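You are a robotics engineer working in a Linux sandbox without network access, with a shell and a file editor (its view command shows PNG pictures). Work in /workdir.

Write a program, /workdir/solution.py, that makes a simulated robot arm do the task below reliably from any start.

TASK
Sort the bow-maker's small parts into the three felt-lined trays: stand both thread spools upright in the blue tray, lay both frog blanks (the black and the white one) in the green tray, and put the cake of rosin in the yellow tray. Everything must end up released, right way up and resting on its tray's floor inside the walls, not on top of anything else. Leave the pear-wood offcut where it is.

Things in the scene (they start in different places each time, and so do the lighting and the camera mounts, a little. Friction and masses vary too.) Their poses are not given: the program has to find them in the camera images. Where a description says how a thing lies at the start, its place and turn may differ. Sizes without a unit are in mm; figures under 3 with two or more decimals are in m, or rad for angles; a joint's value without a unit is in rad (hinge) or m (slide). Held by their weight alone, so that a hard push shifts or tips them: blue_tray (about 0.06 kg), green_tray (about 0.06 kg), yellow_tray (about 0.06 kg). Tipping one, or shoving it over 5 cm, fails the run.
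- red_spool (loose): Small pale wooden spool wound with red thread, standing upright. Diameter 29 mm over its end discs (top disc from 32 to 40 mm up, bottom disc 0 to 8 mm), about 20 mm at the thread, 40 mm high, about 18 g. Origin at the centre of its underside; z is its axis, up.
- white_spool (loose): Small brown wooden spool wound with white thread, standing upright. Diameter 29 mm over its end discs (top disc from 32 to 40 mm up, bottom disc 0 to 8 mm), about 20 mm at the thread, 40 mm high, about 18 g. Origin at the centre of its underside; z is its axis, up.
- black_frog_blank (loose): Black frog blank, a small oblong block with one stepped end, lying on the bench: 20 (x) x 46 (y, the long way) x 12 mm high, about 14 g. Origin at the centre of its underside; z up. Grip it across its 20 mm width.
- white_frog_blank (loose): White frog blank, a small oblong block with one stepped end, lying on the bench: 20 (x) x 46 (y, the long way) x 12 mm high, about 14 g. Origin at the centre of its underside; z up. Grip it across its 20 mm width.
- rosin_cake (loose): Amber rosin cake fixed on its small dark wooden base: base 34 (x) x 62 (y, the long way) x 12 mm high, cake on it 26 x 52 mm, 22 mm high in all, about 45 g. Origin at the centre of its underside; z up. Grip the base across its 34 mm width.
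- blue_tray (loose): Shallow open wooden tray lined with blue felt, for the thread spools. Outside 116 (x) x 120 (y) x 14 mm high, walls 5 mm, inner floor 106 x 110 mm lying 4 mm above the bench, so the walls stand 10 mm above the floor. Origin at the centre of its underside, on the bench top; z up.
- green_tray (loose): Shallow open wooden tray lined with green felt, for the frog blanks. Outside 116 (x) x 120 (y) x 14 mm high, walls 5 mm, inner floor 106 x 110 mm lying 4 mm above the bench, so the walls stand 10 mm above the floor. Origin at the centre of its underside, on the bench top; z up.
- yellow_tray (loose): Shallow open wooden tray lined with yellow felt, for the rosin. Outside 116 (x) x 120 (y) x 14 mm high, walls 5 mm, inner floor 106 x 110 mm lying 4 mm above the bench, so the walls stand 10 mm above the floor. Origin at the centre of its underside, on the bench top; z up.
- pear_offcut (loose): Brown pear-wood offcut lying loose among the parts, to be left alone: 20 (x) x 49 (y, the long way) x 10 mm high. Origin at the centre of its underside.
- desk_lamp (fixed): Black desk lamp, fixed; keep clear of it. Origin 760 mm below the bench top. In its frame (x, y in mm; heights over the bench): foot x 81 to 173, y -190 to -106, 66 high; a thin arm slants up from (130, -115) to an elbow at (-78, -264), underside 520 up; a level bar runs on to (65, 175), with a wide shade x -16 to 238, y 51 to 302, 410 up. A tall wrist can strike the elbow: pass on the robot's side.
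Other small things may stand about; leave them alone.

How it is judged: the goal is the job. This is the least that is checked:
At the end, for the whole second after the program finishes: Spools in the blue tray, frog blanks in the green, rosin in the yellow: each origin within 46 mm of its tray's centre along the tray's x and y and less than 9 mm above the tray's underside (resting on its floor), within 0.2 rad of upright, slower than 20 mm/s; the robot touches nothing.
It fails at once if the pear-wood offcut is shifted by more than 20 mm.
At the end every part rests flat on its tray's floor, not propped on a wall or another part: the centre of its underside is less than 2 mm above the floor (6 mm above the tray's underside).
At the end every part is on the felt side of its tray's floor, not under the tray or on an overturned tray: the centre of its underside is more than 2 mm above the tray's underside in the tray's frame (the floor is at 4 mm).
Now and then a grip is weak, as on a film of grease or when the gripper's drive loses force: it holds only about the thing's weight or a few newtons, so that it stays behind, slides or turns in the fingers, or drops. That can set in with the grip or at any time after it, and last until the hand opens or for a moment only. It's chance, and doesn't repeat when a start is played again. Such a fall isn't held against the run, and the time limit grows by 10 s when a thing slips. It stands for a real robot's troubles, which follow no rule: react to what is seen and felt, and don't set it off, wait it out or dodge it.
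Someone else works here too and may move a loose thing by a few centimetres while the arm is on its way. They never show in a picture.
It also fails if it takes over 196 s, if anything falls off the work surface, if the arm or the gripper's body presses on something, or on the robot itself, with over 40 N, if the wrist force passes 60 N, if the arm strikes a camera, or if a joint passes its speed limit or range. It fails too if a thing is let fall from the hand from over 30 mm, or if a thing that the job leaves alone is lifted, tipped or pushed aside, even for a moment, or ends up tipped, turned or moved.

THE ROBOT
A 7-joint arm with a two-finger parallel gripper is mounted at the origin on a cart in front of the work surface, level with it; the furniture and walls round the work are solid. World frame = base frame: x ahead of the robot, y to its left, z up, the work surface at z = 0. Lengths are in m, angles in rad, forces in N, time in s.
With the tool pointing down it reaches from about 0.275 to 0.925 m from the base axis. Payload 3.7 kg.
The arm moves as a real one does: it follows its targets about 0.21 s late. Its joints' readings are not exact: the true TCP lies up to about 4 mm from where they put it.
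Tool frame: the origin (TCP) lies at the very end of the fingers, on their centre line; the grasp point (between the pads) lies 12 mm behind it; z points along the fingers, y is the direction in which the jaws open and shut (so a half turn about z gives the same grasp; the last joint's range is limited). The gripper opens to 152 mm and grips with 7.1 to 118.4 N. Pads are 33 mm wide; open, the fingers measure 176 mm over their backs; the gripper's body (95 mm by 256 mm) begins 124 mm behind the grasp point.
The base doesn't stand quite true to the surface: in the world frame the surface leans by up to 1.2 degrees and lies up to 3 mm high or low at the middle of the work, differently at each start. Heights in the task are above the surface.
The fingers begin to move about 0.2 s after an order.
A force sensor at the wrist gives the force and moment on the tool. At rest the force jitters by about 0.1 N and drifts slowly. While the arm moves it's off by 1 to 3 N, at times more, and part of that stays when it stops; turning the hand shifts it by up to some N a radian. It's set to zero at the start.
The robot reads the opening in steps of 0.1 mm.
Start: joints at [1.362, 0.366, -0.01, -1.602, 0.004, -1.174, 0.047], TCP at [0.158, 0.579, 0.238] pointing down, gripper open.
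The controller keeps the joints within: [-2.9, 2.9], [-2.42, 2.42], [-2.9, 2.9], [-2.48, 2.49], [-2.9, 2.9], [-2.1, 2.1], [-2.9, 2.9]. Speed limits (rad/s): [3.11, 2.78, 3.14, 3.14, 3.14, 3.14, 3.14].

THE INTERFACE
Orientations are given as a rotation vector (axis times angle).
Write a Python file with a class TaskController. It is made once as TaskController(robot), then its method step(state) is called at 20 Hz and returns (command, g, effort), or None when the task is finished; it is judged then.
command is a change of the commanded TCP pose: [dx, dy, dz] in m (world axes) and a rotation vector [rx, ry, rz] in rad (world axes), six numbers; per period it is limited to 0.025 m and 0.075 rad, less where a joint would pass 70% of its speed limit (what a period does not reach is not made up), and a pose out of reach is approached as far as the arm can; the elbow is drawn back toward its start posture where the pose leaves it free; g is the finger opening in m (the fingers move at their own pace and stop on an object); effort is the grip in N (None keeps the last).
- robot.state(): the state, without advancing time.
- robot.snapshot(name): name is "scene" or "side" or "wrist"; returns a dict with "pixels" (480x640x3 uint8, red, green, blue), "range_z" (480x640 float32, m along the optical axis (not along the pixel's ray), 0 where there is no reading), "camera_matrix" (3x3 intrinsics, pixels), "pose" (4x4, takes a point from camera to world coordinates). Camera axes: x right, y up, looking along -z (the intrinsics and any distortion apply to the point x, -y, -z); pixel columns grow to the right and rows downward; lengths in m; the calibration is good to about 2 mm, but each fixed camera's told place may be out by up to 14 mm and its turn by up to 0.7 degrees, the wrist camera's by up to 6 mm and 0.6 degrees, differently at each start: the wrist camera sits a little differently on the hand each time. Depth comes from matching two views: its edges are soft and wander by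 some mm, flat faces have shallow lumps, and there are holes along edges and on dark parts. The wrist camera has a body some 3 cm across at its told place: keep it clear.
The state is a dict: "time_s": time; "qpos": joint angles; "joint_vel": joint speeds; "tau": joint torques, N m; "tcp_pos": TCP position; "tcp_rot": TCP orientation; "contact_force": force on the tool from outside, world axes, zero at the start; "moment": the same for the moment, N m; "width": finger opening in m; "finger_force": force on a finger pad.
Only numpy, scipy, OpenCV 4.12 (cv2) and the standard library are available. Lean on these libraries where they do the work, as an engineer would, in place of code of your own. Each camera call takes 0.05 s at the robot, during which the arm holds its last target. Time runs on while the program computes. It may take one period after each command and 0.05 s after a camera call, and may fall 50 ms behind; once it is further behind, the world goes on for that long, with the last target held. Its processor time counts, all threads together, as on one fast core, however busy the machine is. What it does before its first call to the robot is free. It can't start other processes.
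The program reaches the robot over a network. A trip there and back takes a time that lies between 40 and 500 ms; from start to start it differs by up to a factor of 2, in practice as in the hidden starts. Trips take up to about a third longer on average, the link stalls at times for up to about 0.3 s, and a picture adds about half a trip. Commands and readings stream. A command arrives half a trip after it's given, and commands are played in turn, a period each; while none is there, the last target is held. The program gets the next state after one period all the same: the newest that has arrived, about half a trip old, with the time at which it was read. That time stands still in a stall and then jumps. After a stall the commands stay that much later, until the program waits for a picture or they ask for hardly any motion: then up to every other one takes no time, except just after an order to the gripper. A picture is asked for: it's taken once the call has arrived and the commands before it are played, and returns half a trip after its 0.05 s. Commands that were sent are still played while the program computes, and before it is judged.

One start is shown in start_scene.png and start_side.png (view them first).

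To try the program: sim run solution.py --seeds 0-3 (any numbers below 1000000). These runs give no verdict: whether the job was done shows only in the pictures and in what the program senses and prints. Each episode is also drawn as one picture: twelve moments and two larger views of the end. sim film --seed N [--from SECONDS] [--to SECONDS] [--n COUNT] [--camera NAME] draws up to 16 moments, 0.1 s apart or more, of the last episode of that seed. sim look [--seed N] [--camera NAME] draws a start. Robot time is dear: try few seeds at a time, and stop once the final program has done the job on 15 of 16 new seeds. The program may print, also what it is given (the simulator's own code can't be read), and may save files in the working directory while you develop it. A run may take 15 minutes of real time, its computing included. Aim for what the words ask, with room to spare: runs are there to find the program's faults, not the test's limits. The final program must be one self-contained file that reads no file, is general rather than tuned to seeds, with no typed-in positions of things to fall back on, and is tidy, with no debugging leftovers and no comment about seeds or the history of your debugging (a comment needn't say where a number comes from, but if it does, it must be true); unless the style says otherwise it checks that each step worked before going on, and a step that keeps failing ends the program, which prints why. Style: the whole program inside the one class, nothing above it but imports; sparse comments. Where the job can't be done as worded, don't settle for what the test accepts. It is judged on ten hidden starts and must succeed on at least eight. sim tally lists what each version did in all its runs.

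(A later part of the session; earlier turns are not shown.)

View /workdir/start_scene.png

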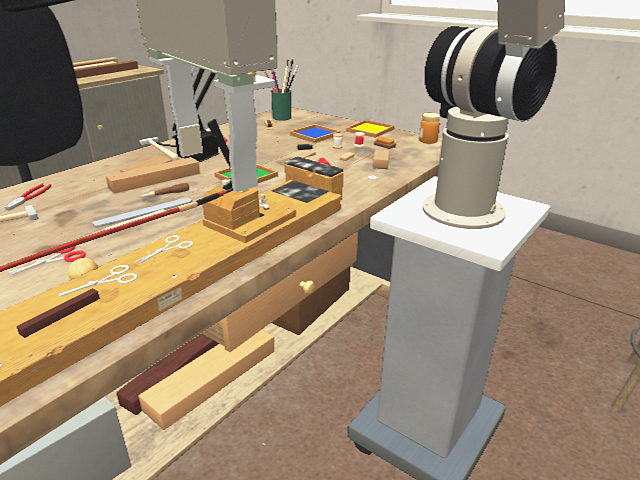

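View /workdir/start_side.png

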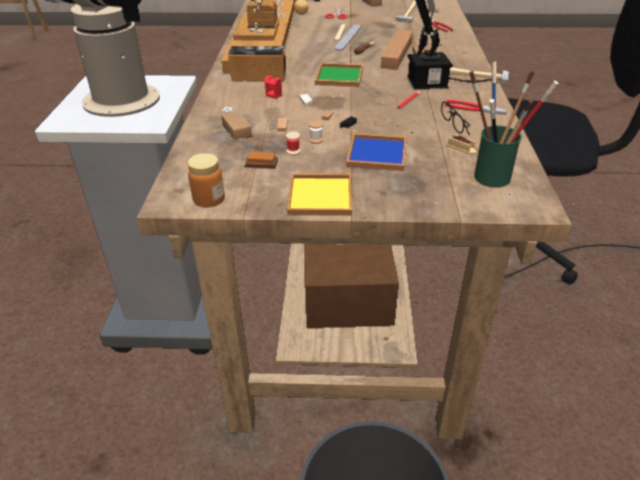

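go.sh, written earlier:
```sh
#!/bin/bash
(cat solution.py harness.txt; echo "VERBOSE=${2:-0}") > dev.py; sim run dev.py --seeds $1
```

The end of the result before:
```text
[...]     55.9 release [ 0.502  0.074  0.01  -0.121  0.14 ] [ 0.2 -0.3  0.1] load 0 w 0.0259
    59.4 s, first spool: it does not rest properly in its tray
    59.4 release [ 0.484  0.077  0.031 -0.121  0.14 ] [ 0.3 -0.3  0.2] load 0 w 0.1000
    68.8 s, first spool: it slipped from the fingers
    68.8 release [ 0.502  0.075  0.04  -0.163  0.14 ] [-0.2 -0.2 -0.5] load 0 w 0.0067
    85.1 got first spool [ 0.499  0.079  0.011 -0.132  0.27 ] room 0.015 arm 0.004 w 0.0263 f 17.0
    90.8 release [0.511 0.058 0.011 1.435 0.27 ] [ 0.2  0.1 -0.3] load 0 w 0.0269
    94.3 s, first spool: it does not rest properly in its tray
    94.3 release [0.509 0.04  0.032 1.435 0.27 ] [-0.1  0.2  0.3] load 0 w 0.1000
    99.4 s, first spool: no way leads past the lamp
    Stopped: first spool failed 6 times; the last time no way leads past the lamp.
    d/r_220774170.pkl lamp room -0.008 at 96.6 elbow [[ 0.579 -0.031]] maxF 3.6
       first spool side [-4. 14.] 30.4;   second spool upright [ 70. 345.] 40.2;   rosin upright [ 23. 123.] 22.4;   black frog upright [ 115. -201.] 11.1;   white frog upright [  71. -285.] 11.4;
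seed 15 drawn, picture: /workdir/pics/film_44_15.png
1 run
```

```bash
cd /workdir && md5sum solution.py && sim run solution.py --seeds 24-27
```

```text
d8ea306e5affdacbfedbb8d38c109df4  solution.py
seed 24: ran (104.31 s, 3.38 s of it while the program computed)
  peaks (forces smoothed over 0.04 s; joint_speed as a share of its limit): {'wrist_N': 15.29, 'joint_speed': 0.38}; upsets: ['red_spool was moved 35 mm at 7.6 s']
  printed:
    Done: every part was seen resting in its tray.
seed 25: ran (96.93 s, 4.76 s of it while the program computed)
  peaks (forces smoothed over 0.04 s; joint_speed as a share of its limit): {'wrist_N': 13.85, 'joint_speed': 0.43}
  printed:
    12.0 s, first spool: no way leads past the lamp
    84.4 s, first spool: no way leads past the lamp
    84.8 s, first spool: no way leads past the lamp
    85.4 s, first spool: no way leads past the lamp
    86.1 s, first spool: no way leads past the lamp
    95.5 s, first spool: no way leads past the lamp
    Stopped: first spool failed 6 times; the last time no way leads past the lamp.
seed 26: ran (108.16 s, 2.78 s of it while the program computed)
  peaks (forces smoothed over 0.04 s; joint_speed as a share of its limit): {'wrist_N': 12.79, 'joint_speed': 0.36}
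  printed:
    Done: every part was seen resting in its tray.
seed 27: ran (104.36 s, 2.87 s of it while the program computed)
  peaks (forces smoothed over 0.04 s; joint_speed as a share of its limit): {'wrist_N': 16.93, 'joint_speed': 0.32}; upsets: ['red_spool was moved 32 mm at 9.8 s']
  printed:
    Done: every part was seen resting in its tray.
seed 24 drawn, picture: /workdir/pics/film_48_24.png
seed 25 drawn, picture: /workdir/pics/film_48_25.png
seed 26 drawn, picture: /workdir/pics/film_48_26.png
seed 27 drawn, picture: /workdir/pics/film_48_27.png
4 run
```

View /workdir/pics/film_48_25.png

```bash
cd /workdir && cat harness.txt lg.py t11.py t8.py tr.py
```

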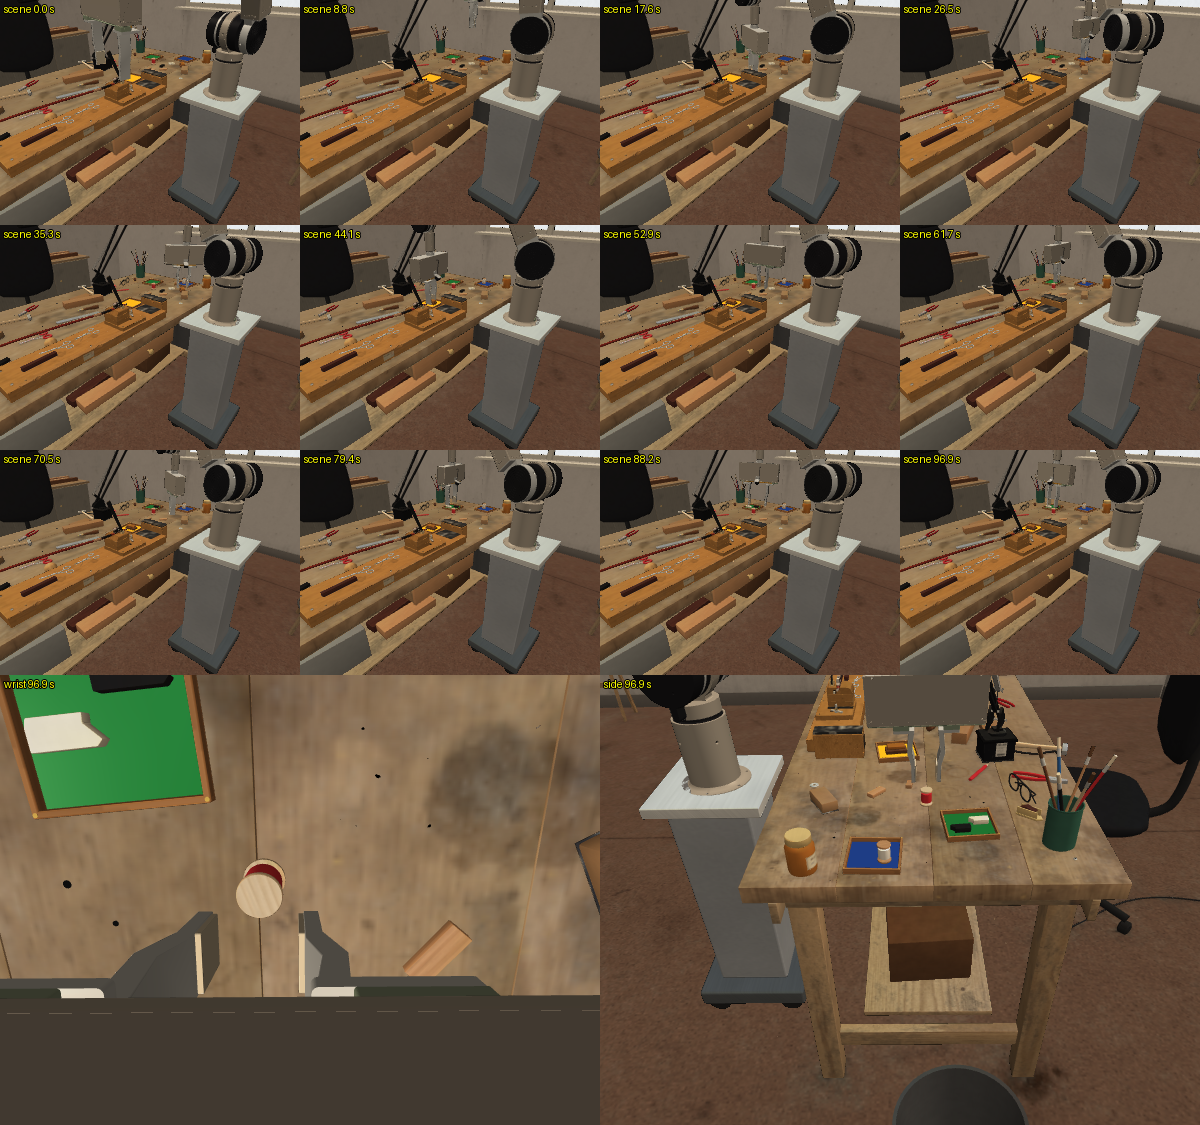

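```text

import pickle, time
Base = TaskController
class TaskController(Base):
    def __init__(s, robot):
        super().__init__(robot); s.log=[]; s.shots=[]; s.notes=[]; s.fn='d/r_%d'%(time.time()*1000%1e9); s.trace=open(s.fn+'.trace','wb')
    def step(s, st):
        try: r = super().step(st)
        except Exception:
            import traceback; traceback.print_exc(); print(traceback.format_exc()); r=None
        s.log.append((st, s.pose.copy(), s.opening, s.held is not None))
        pickle.dump((s.log[-1],s.lamp if len(s.log)%50==0 else None),s.trace); s.trace.flush()
        if r is None:
            q=np.array([l[0]['qpos'] for l in s.log[::4]]);s.bulk=s.bulk[:0];rm=np.concatenate([s.arm_room(q[i:i+20])[:,0] for i in range(0,len(q),20)])
            F=np.array([l[0]['contact_force'] for l in s.log])
            fn=s.fn+'.pkl'
            print(fn,'lamp room %.3f at %.1f'%(rm.min(),s.log[rm.argmin()*4][0]['time_s']),'elbow',s.lamp[19:20,:2].round(3),'maxF %.1f'%np.linalg.norm(F,axis=1).max())
            for n,p in s.parts.items():
                if p is not None: print('  ',n,p.lie,(s.local(p.xy,s.trays[s.TRAY[p.kind]])*1e3).round(0),round(p.top*1e3,1),end=';')
            print()
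            for i,x in enumerate(s.shots): pickle.dump(x,open('%s_%02d.shot'%(s.fn,i),'wb'))
            pickle.dump(dict(log=s.log,shots=[],notes=s.notes,mount=s.mount,told=s.told_mount,lens=s.lens,lamp=s.lamp),open(fn,'wb'))
        return r
    def digest(s, shot, width):
        import copy
        sp=s.spots.astype('f')
        before=copy.deepcopy((s.parts,s.trays,s.held,s.plane))
        v=super().digest(shot,width)
        s.shots.append(dict(shot=shot,width=width,t=s.state['time_s'],before=before,spots=sp,pose=s.pose.copy(),seen=v.seen))
        return v
    def note(s,*a):
        s.notes.append((round(s.state['time_s'],1),)+a)
        if VERBOSE: print(*s.notes[-1],flush=True)
    def let_go(s):
        s.note('release',s.pose.round(3),s.state['contact_force'].round(1),'load',np.round(getattr(s,'load',0),4),'w %.4f'%s.state['width'])
        yield from super().let_go()
    def place(s,name):
        h=s.held; s.note('got',name,h.pose.round(3),'room %.3f arm %.3f'%(h.room,h.arm_room),'w %.4f'%s.state['width'],'f %.1f'%s.state['finger_force'])
        yield from super().place(name)
    def rehearse(s,legs):
        r=super().rehearse(legs)
        if legs: pickle.dump(('plan',s.state['time_s'],r,legs[-1][-1]),s.trace)
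        return r
from u import *
import sys
d=pickle.load(open(sys.argv[1],'rb'));a,b=map(float,sys.argv[2:4]);k=int(sys.argv[4]) if len(sys.argv)>4 else 1
for st,p,g,h in d['log'][::k]:
    if a<st['time_s']<b: print('%.2f'%st['time_s'],p.round(4),((st['tcp_pos']-p[:3])*1e3).round(1),'g%.3f w%.4f f%.1f'%(g,st['width'],st['finger_force']),st['contact_force'].round(1),st['moment'].round(2),h)
from t3 import *
d=run(sys.argv[1]);name=sys.argv[2]
for t in map(float,sys.argv[3:]):
    s=min(d['shots'],key=lambda s:abs(s['t']-t));c=load(d,s);c.spots=s['spots'].astype(float)
    c.state=min(d['log'],key=lambda l:abs(l[0]['time_s']-s['t']))[0];c.opening=.1
    v=c.digest(s['shot'],s['width']);p=c.parts[name];print(s['t'],p.xy,p.yaw,p.lie,c.trays,c.pose)
    for ff in (1,-1):
      c.fell_from[p.kind]=p.xy-ff*.1*np.array([np.cos(p.yaw),np.sin(p.yaw)])
      for tilt in (.785,-.785,.6,-.6,.95,-.95):
        g=c.best_grasp(p,0,tilt,-np.sign(tilt)*np.pi/2);r=c.plan_release(g)
        print(ff,g.pose.round(2),'room %.3f'%g.room,c.arm_room(c.postures(g.pose[None])).round(3),'%.3f'%g.arm_room,'| rel',r.pose.round(2),'%.3f %.3f'%(r.room,r.arm_room),c.arm_room(c.postures(r.pose[None])).round(3))
      import time;t0=time.process_time();g=c.plan_grasp(p);r=c.plan_release(g);print('PLAN',g.pose.round(2),g.turn,g.aim,g.room,g.arm_room,r.pose.round(2),r.useful,r.room,time.process_time()-t0)
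from t3 import *
d=run(sys.argv[1]);o=[]
for t in map(float,sys.argv[2:]):
    s=min(d['shots'],key=lambda s:abs(s['t']-t));c=load(d,s);c.spots=s['spots'].astype(float);v=c.digest(s['shot'],s['width'])
    im=s['shot']['pixels'][...,::-1].copy();m=im.copy();m[v.margin]//=2;m[c.black(v,.55)]=(0,0,255)
    print(s['t'],v.seen,c.plane,[(n,c.parts[n]) for n in v.seen if n in c.parts])
    o.append(np.hstack([im,cm(v.height,-.005,.03,v.valid),m])[:350])
cv2.imwrite('m.png',np.vstack(o))
from t3 import *
f=open(sys.argv[1],'rb');a,b=map(float,sys.argv[2:4]);c=T(None);c.bulk=np.zeros((0,4));i=0
while True:
    try: r=pickle.load(f)
    except Exception: break
    if isinstance(r[0],str):
        if a<r[1]<b: print('PLAN %.1f room %.3f rate %.2f'%(r[1],*r[2]),r[3].round(3))
        continue
    (st,p,g,h),l=r;i+=1
    if l is not None: c.lamp=l
    if a<st['time_s']<b and i%6==0:
        o=c.frames(st['qpos'][None])[0][0];print('%.1f'%st['time_s'],p.round(3),st['qpos'].round(2),'elb',o[3].round(2),'wr',o[5].round(2),c.arm_room(st['qpos'][None]).round(3))
```

```bash
cd /workdir && ./go.sh 25 1; cat t3.py
```

```text
seed 25: ran (86.93 s, 3.76 s of it while the program computed)
  peaks (forces smoothed over 0.04 s; joint_speed as a share of its limit): {'wrist_N': 14.68, 'joint_speed': 0.4}
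  printed:
    11.4 s, first spool: no way leads past the lamp
    19.6 got second spool [ 0.429  0.022  0.002 -0.524  0.   ] room 0.025 arm 0.065 w 0.0249 f 17.8
    25.5 release [ 0.469 -0.398  0.009 -0.029  0.   ] [-0.1  0.  -0.1] load 0 w 0.0255
    37.1 got rosin [ 0.384 -0.241  0.004 -0.87   0.   ] room 0.019 arm 0.054 w 0.0339 f 18.0
    42.7 release [0.484 0.153 0.006 0.137 0.   ] [ 0.  -0.1 -0.2] load 0 w 0.0339
    54.2 got black frog [ 0.483 -0.147  0.002  1.728  0.   ] room 0.025 arm 0.023 w 0.0198 f 18.0
    59.9 release [ 0.636 -0.284  0.006  0.094  0.   ] [ 0.1  0.  -0.3] load 0 w 0.0200
    70.7 got white frog [ 0.461 -0.227  0.002  0.887  0.   ] room 0.062 arm 0.038 w 0.0198 f 18.0
    76.2 release [ 0.678 -0.25   0.005  0.098  0.   ] [-0.   0.2 -0. ] load 0 w 0.0200
    83.3 s, first spool: no way leads past the lamp
    83.7 s, first spool: no way leads past the lamp
    84.2 s, first spool: no way leads past the lamp
    84.7 s, first spool: no way leads past the lamp
    85.3 s, first spool: no way leads past the lamp
    Stopped: first spool failed 6 times; the last time no way leads past the lamp.
    d/r_221150455.pkl lamp room 0.001 at 84.2 elbow [[ 0.582 -0.024]] maxF 15.2
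       first spool upright [ 230. -110.] 40.5;   second spool upright [-13. -26.] 44.5;   rosin upright [-1.  1.] 26.6;   black frog upright [-22. -20.] 15.4;   white frog upright [24. 10.] 15.5;
seed 25 drawn, picture: /workdir/pics/film_49_25.png
1 run
from u import *
import sys,glob
from solution import TaskController as T
def load(d,s):
    import copy
    c=T(None);c.mount=d['mount'];c.told_mount=d['told'];c.lens=d['lens'];c.lamp=d['lamp'];c.parts,c.trays,c.held,c.plane=copy.deepcopy(s['before']);c.pose=s['pose'];c.home=d['log'][0][0]['qpos'];return c
if __name__=='__main__':
  rows={}
  for f in sys.argv[1:]:
    d=run(f)
    for s in d['shots']:
        c=load(d,s);v=c.digest(s['shot'],s['width'])
        if set(v.seen)!=set(s['seen']): print(f,s['t'],set(v.seen)^set(s['seen']))
        for n in v.seen:
            if n in c.parts: p=c.parts[n];rows.setdefault((p.kind,p.lie),[]).append((p.top,*p.dbg))
  for k,r in rows.items(): print(k,len(r));print(np.percentile(r,[0,10,50,90,100],axis=0))
```

```bash
cd /workdir && python3 tr.py d/r_221150455.trace 9 13; python3 tr.py d/r_221150455.trace 80 86; cat > t12.py <<'E'
from t3 import *
d=run(sys.argv[1]);name=sys.argv[2]
for t in map(float,sys.argv[3:]):
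    s=min(d['shots'],key=lambda s:abs(s['t']-t));c=load(d,s);c.spots=s['spots'].astype(float)
    c.state=min(d['log'],key=lambda l:abs(l[0]['time_s']-s['t']))[0];c.opening=.1
    v=c.digest(s['shot'],s['width']);p=c.parts[name];print(s['t'],p.xy,p.yaw,p.lie,c.trays,c.pose)
    for tilt in (0,.14,-.14,.27,-.27,.4,-.4):
        g=c.best_grasp(p,0,tilt,0);r=c.plan_release(g)
        hv=c.at_height(g.pose,c.safe_heights(g.pose[None],.1)[0]);hb=c.backed(g.pose,.018);hb=c.at_height(hb,c.safe_heights(hb[None],.1)[0])
        print(g.pose.round(2),'room %.3f'%g.room,c.arm_room(c.postures(np.array([g.pose,hv,hb])))[:,0].round(3),hv[2].round(3),'%.3f'%g.arm_room,'| rel',r.pose.round(2),'%.3f %.3f'%(r.room,r.arm_room))
    g=c.plan_grasp(p);print('PLAN',g.pose.round(2),g.room,g.arm_room)
E
python3 t12.py d/r_221150455.pkl 'first spool' 11 83 85
```

```text
PLAN 9.0 room 0.039 rate 0.87 [ 0.548 -0.146  0.06  -0.262  0.27 ]
9.4 [ 0.424 -0.119  0.232 -0.274  0.038] [ 0.17  0.11 -0.4  -1.89  0.05 -1.14  0.03] elb [0.05 0.1  0.85] wr [ 0.42 -0.06  0.67] [[0.061 0.222]]
9.7 [ 0.472 -0.129  0.165 -0.269  0.127] [ 0.15  0.12 -0.38 -1.92  0.05 -1.09  0.03] elb [0.05 0.1  0.85] wr [ 0.42 -0.07  0.66] [[0.06  0.221]]
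10.0 [ 0.52  -0.139  0.099 -0.265  0.218] [ 0.11  0.2  -0.35 -1.98  0.08 -0.87 -0.01] elb [0.1  0.1  0.84] wr [ 0.43 -0.07  0.6 ] [[0.058 0.234]]
10.3 [ 0.548 -0.146  0.06  -0.262  0.27 ] [ 0.05  0.31 -0.29 -2.05  0.14 -0.61 -0.07] elb [0.16 0.1  0.83] wr [ 0.44 -0.07  0.53] [[0.038 0.25 ]]
10.6 [ 0.548 -0.146  0.06  -0.262  0.27 ] [-0.01  0.41 -0.23 -2.08  0.19 -0.41 -0.12] elb [0.22 0.09 0.81] wr [ 0.46 -0.07  0.47] [[0.041 0.264]]
10.9 [ 0.548 -0.146  0.06  -0.262  0.27 ] [-0.03  0.42 -0.21 -2.09  0.2  -0.37 -0.12] elb [0.23 0.08 0.81] wr [ 0.46 -0.07  0.46] [[0.043 0.265]]
PLAN 11.4 room -0.047 rate 1.14 [ 0.563 -0.136  0.056 -1.571 -0.14 ]
PLAN 11.9 room 0.103 rate 0.74 [ 0.416  0.032  0.054 -0.524  0.   ]
12.1 [ 0.542 -0.138  0.06  -0.273  0.258] [-0.04  0.43 -0.2  -2.1   0.19 -0.36 -0.11] elb [0.23 0.08 0.8 ] wr [ 0.46 -0.07  0.46] [[0.045 0.265]]
12.3 [ 0.5   -0.082  0.058 -0.356  0.173] [-0.03  0.43 -0.2  -2.1   0.18 -0.36 -0.09] elb [0.23 0.08 0.8 ] wr [ 0.46 -0.07  0.46] [[0.046 0.264]]
12.7 [ 0.456 -0.022  0.056 -0.444  0.082] [ 0.1   0.43 -0.26 -2.12  0.17 -0.42  0.06] elb [0.22 0.11 0.8 ] wr [ 0.45 -0.03  0.46] [[0.06  0.252]]
12.9 [ 0.418  0.029  0.054 -0.519  0.004] [ 0.26  0.42 -0.3  -2.14  0.16 -0.51  0.26] elb [0.19 0.14 0.81] wr [0.44 0.03 0.46] [[0.08 0.24]]
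80.1 [ 0.636 -0.223  0.041 -0.317 -0.035] [-0.33  0.72  0.01 -1.53 -0.01 -0.89 -0.37] elb [ 0.37 -0.03  0.72] wr [ 0.67 -0.2   0.44] [[0.062 0.504]]
80.4 [ 0.616 -0.2    0.053 -0.649 -0.063] [-0.27  0.71 -0.06 -1.55  0.05 -0.9  -0.13] elb [ 0.37 -0.01  0.72] wr [ 0.67 -0.19  0.45] [[0.047 0.494]]
80.7 [ 0.597 -0.177  0.054 -0.984 -0.091] [-0.21  0.69 -0.13 -1.56  0.11 -0.94  0.16] elb [0.36 0.01 0.73] wr [ 0.66 -0.18  0.46] [[0.035 0.482]]
81.0 [ 0.577 -0.153  0.055 -1.319 -0.119] [-0.17  0.67 -0.18 -1.59  0.19 -0.95  0.44] elb [0.35 0.03 0.73] wr [ 0.64 -0.17  0.46] [[0.028 0.466]]
81.3 [ 0.562 -0.136  0.055 -1.568 -0.14 ] [-0.14  0.65 -0.23 -1.65  0.27 -0.94  0.71] elb [0.34 0.04 0.74] wr [ 0.62 -0.16  0.47] [[0.022 0.443]]
81.6 [ 0.562 -0.136  0.055 -1.571 -0.14 ] [-0.11  0.62 -0.26 -1.71  0.34 -0.91  0.95] elb [0.33 0.05 0.75] wr [ 0.6  -0.16  0.47] [[0.01  0.416]]
81.9 [ 0.562 -0.136  0.055 -1.571 -0.14 ] [-0.11  0.6  -0.25 -1.74  0.35 -0.89  1.02] elb [0.32 0.05 0.76] wr [ 0.59 -0.15  0.47] [[0.004 0.408]]
82.6 [ 0.562 -0.136  0.055 -1.571 -0.14 ] [-0.15  0.59 -0.19 -1.75  0.31 -0.88  1.05] elb [0.32 0.04 0.76] wr [ 0.59 -0.15  0.47] [[0.002 0.406]]
82.9 [ 0.562 -0.136  0.055 -1.571 -0.14 ] [-0.15  0.59 -0.19 -1.75  0.31 -0.88  1.06] elb [0.32 0.04 0.76] wr [ 0.59 -0.15  0.47] [[0.002 0.406]]
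83.2 [ 0.562 -0.136  0.055 -1.571 -0.14 ] [-0.17  0.58 -0.17 -1.76  0.29 -0.87  1.07] elb [0.31 0.04 0.76] wr [ 0.59 -0.15  0.47] [[0.001 0.405]]
PLAN 83.3 room -0.041 rate 0.58 [ 0.563 -0.153  0.058 -1.047  0.27 ]
PLAN 83.7 room -0.042 rate 0.57 [ 0.554 -0.138  0.058 -1.047  0.27 ]
PLAN 84.2 room -0.042 rate 0.57 [ 0.554 -0.137  0.058 -1.047  0.27 ]
PLAN 84.7 room -0.042 rate 0.57 [ 0.554 -0.137  0.058 -1.047  0.27 ]
PLAN 85.3 room -0.042 rate 0.57 [ 0.554 -0.137  0.058 -1.047  0.27 ]
11.0083 [ 0.5629 -0.1541] 1.2655874132274556 upright {'green': array([ 0.6567, -0.2617,  0.1017]), 'blue': array([ 0.4473, -0.382 ,  1.5495]), 'yellow': array([0.4861, 0.1543, 0.1213])} [ 0.5476 -0.1456  0.0598 -0.2618  0.27  ]
[ 0.56 -0.15  0.   -0.26  0.  ] room 0.028 [-0.009 -0.029 -0.024] 0.054 -0.029 | rel [ 0.47 -0.4   0.01 -0.02  0.  ] 0.008 0.102
[ 0.56 -0.15  0.    1.05  0.14] room 0.023 [0.041 0.017 0.032] 0.056 0.017 | rel [ 0.47 -0.4   0.01 -0.02  0.14] 0.008 0.084
[ 0.56 -0.15  0.   -1.57 -0.14] room 0.033 [0.044 0.023 0.005] 0.056 0.023 | rel [ 0.47 -0.4   0.01 -0.02 -0.14] 0.008 0.123
[ 0.56 -0.15  0.01 -0.26  0.27] room 0.028 [0.054 0.035 0.049] 0.058 0.035 | rel [ 0.47 -0.4   0.01 -0.02  0.27] 0.008 0.066
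[ 0.56 -0.15  0.01 -0.79 -0.27] room 0.034 [0.043 0.044 0.035] 0.058 0.043 | rel [ 0.47 -0.4   0.01 -0.02 -0.27] 0.008 0.111
[ 0.56 -0.15  0.01 -0.26  0.4 ] room 0.028 [0.096 0.079 0.094] 0.06 0.079 | rel [ 0.47 -0.4   0.01 -0.02  0.4 ] 0.008 0.048
[ 0.56 -0.15  0.01 -0.52 -0.4 ] room 0.032 [0.035 0.036 0.032] 0.06 0.035 | rel [ 0.47 -0.4   0.01 -0.02 -0.4 ] 0.008 0.072
PLAN [ 0.56 -0.15  0.   -1.57 -0.14] 0.032830332835359605 0.02337523776360368
83.2833 [ 0.5631 -0.1535] 0.6682821923517966 upright {'green': array([ 0.6569, -0.2611,  0.0914]), 'blue': array([ 0.4477, -0.3802,  1.5459]), 'yellow': array([0.4855, 0.1534, 0.129 ])} [ 0.5622 -0.1359  0.0554 -1.5708 -0.14  ]
[ 0.56 -0.15  0.   -1.57  0.  ] room 0.036 [-0.009 -0.03  -0.041] 0.054 -0.030 | rel [ 0.43 -0.38  0.01 -0.02  0.  ] 0.015 0.067
[ 0.56 -0.15  0.    0.79  0.14] room 0.024 [0.049 0.021 0.035] 0.056 0.021 | rel [ 0.43 -0.38  0.01 -0.02  0.14] 0.015 0.051
[ 0.56 -0.15  0.   -1.57 -0.14] room 0.035 [0.038 0.018 0.   ] 0.056 0.018 | rel [ 0.42 -0.38  0.01 -0.02 -0.14] 0.012 0.083
[ 0.56 -0.15  0.   -1.05  0.27] room 0.045 [0.048 0.029 0.029] 0.058 0.029 | rel [ 0.43 -0.38  0.01 -0.02  0.27] 0.015 0.036
[ 0.56 -0.15  0.   -1.57 -0.27] room 0.034 [0.094 0.074 0.056] 0.058 0.074 | rel [ 0.42 -0.38  0.01 -0.02 -0.27] 0.011 0.078
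[ 0.56 -0.15  0.01 -1.05  0.4 ] room 0.045 [0.057 0.033 0.029] 0.06 0.033 | rel [ 0.43 -0.38  0.02 -0.02  0.4 ] 0.015 0.023
[ 0.56 -0.15  0.01 -1.57 -0.4 ] room 0.033 [0.149 0.132 0.115] 0.06 0.126 | rel [ 0.42 -0.38  0.02 -0.02 -0.4 ] 0.007 0.072
PLAN [ 0.56 -0.15  0.   -1.05  0.27] 0.045269573215164345 0.02865899523808045
84.7 [ 0.5632 -0.1529] 0.7459508886989766 upright {'green': array([ 0.6571, -0.261 ,  0.095 ]), 'blue': array([ 0.4477, -0.3802,  1.5459]), 'yellow': array([0.4855, 0.1534, 0.129 ])} [ 0.5622 -0.1359  0.0554 -1.5708 -0.14  ]
[ 0.56 -0.15  0.   -1.57  0.  ] room 0.037 [-0.01  -0.03  -0.041] 0.053 -0.030 | rel [ 0.43 -0.38  0.01 -0.02  0.  ] 0.015 0.067
[ 0.56 -0.15  0.    0.79  0.14] room 0.024 [0.05  0.021 0.035] 0.056 0.021 | rel [ 0.43 -0.38  0.01 -0.02  0.14] 0.015 0.051
[ 0.56 -0.15  0.   -1.57 -0.14] room 0.036 [ 0.037  0.017 -0.   ] 0.056 0.017 | rel [ 0.42 -0.38  0.01 -0.02 -0.14] 0.012 0.083
[ 0.56 -0.15  0.   -1.05  0.27] room 0.046 [0.049 0.029 0.029] 0.058 0.029 | rel [ 0.43 -0.38  0.01 -0.02  0.27] 0.015 0.036
[ 0.56 -0.15  0.   -1.57 -0.27] room 0.035 [0.093 0.073 0.055] 0.058 0.073 | rel [ 0.42 -0.38  0.01 -0.02 -0.27] 0.011 0.078
[ 0.56 -0.15  0.01 -1.05  0.4 ] room 0.046 [0.057 0.032 0.028] 0.06 0.032 | rel [ 0.43 -0.38  0.02 -0.02  0.4 ] 0.015 0.023
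[ 0.56 -0.15  0.01 -1.57 -0.4 ] room 0.033 [0.149 0.132 0.114] 0.06 0.126 | rel [ 0.42 -0.38  0.02 -0.02 -0.4 ] 0.007 0.072
PLAN [ 0.56 -0.15  0.   -1.05  0.27] 0.04578328257661612 0.02922965786501401
```

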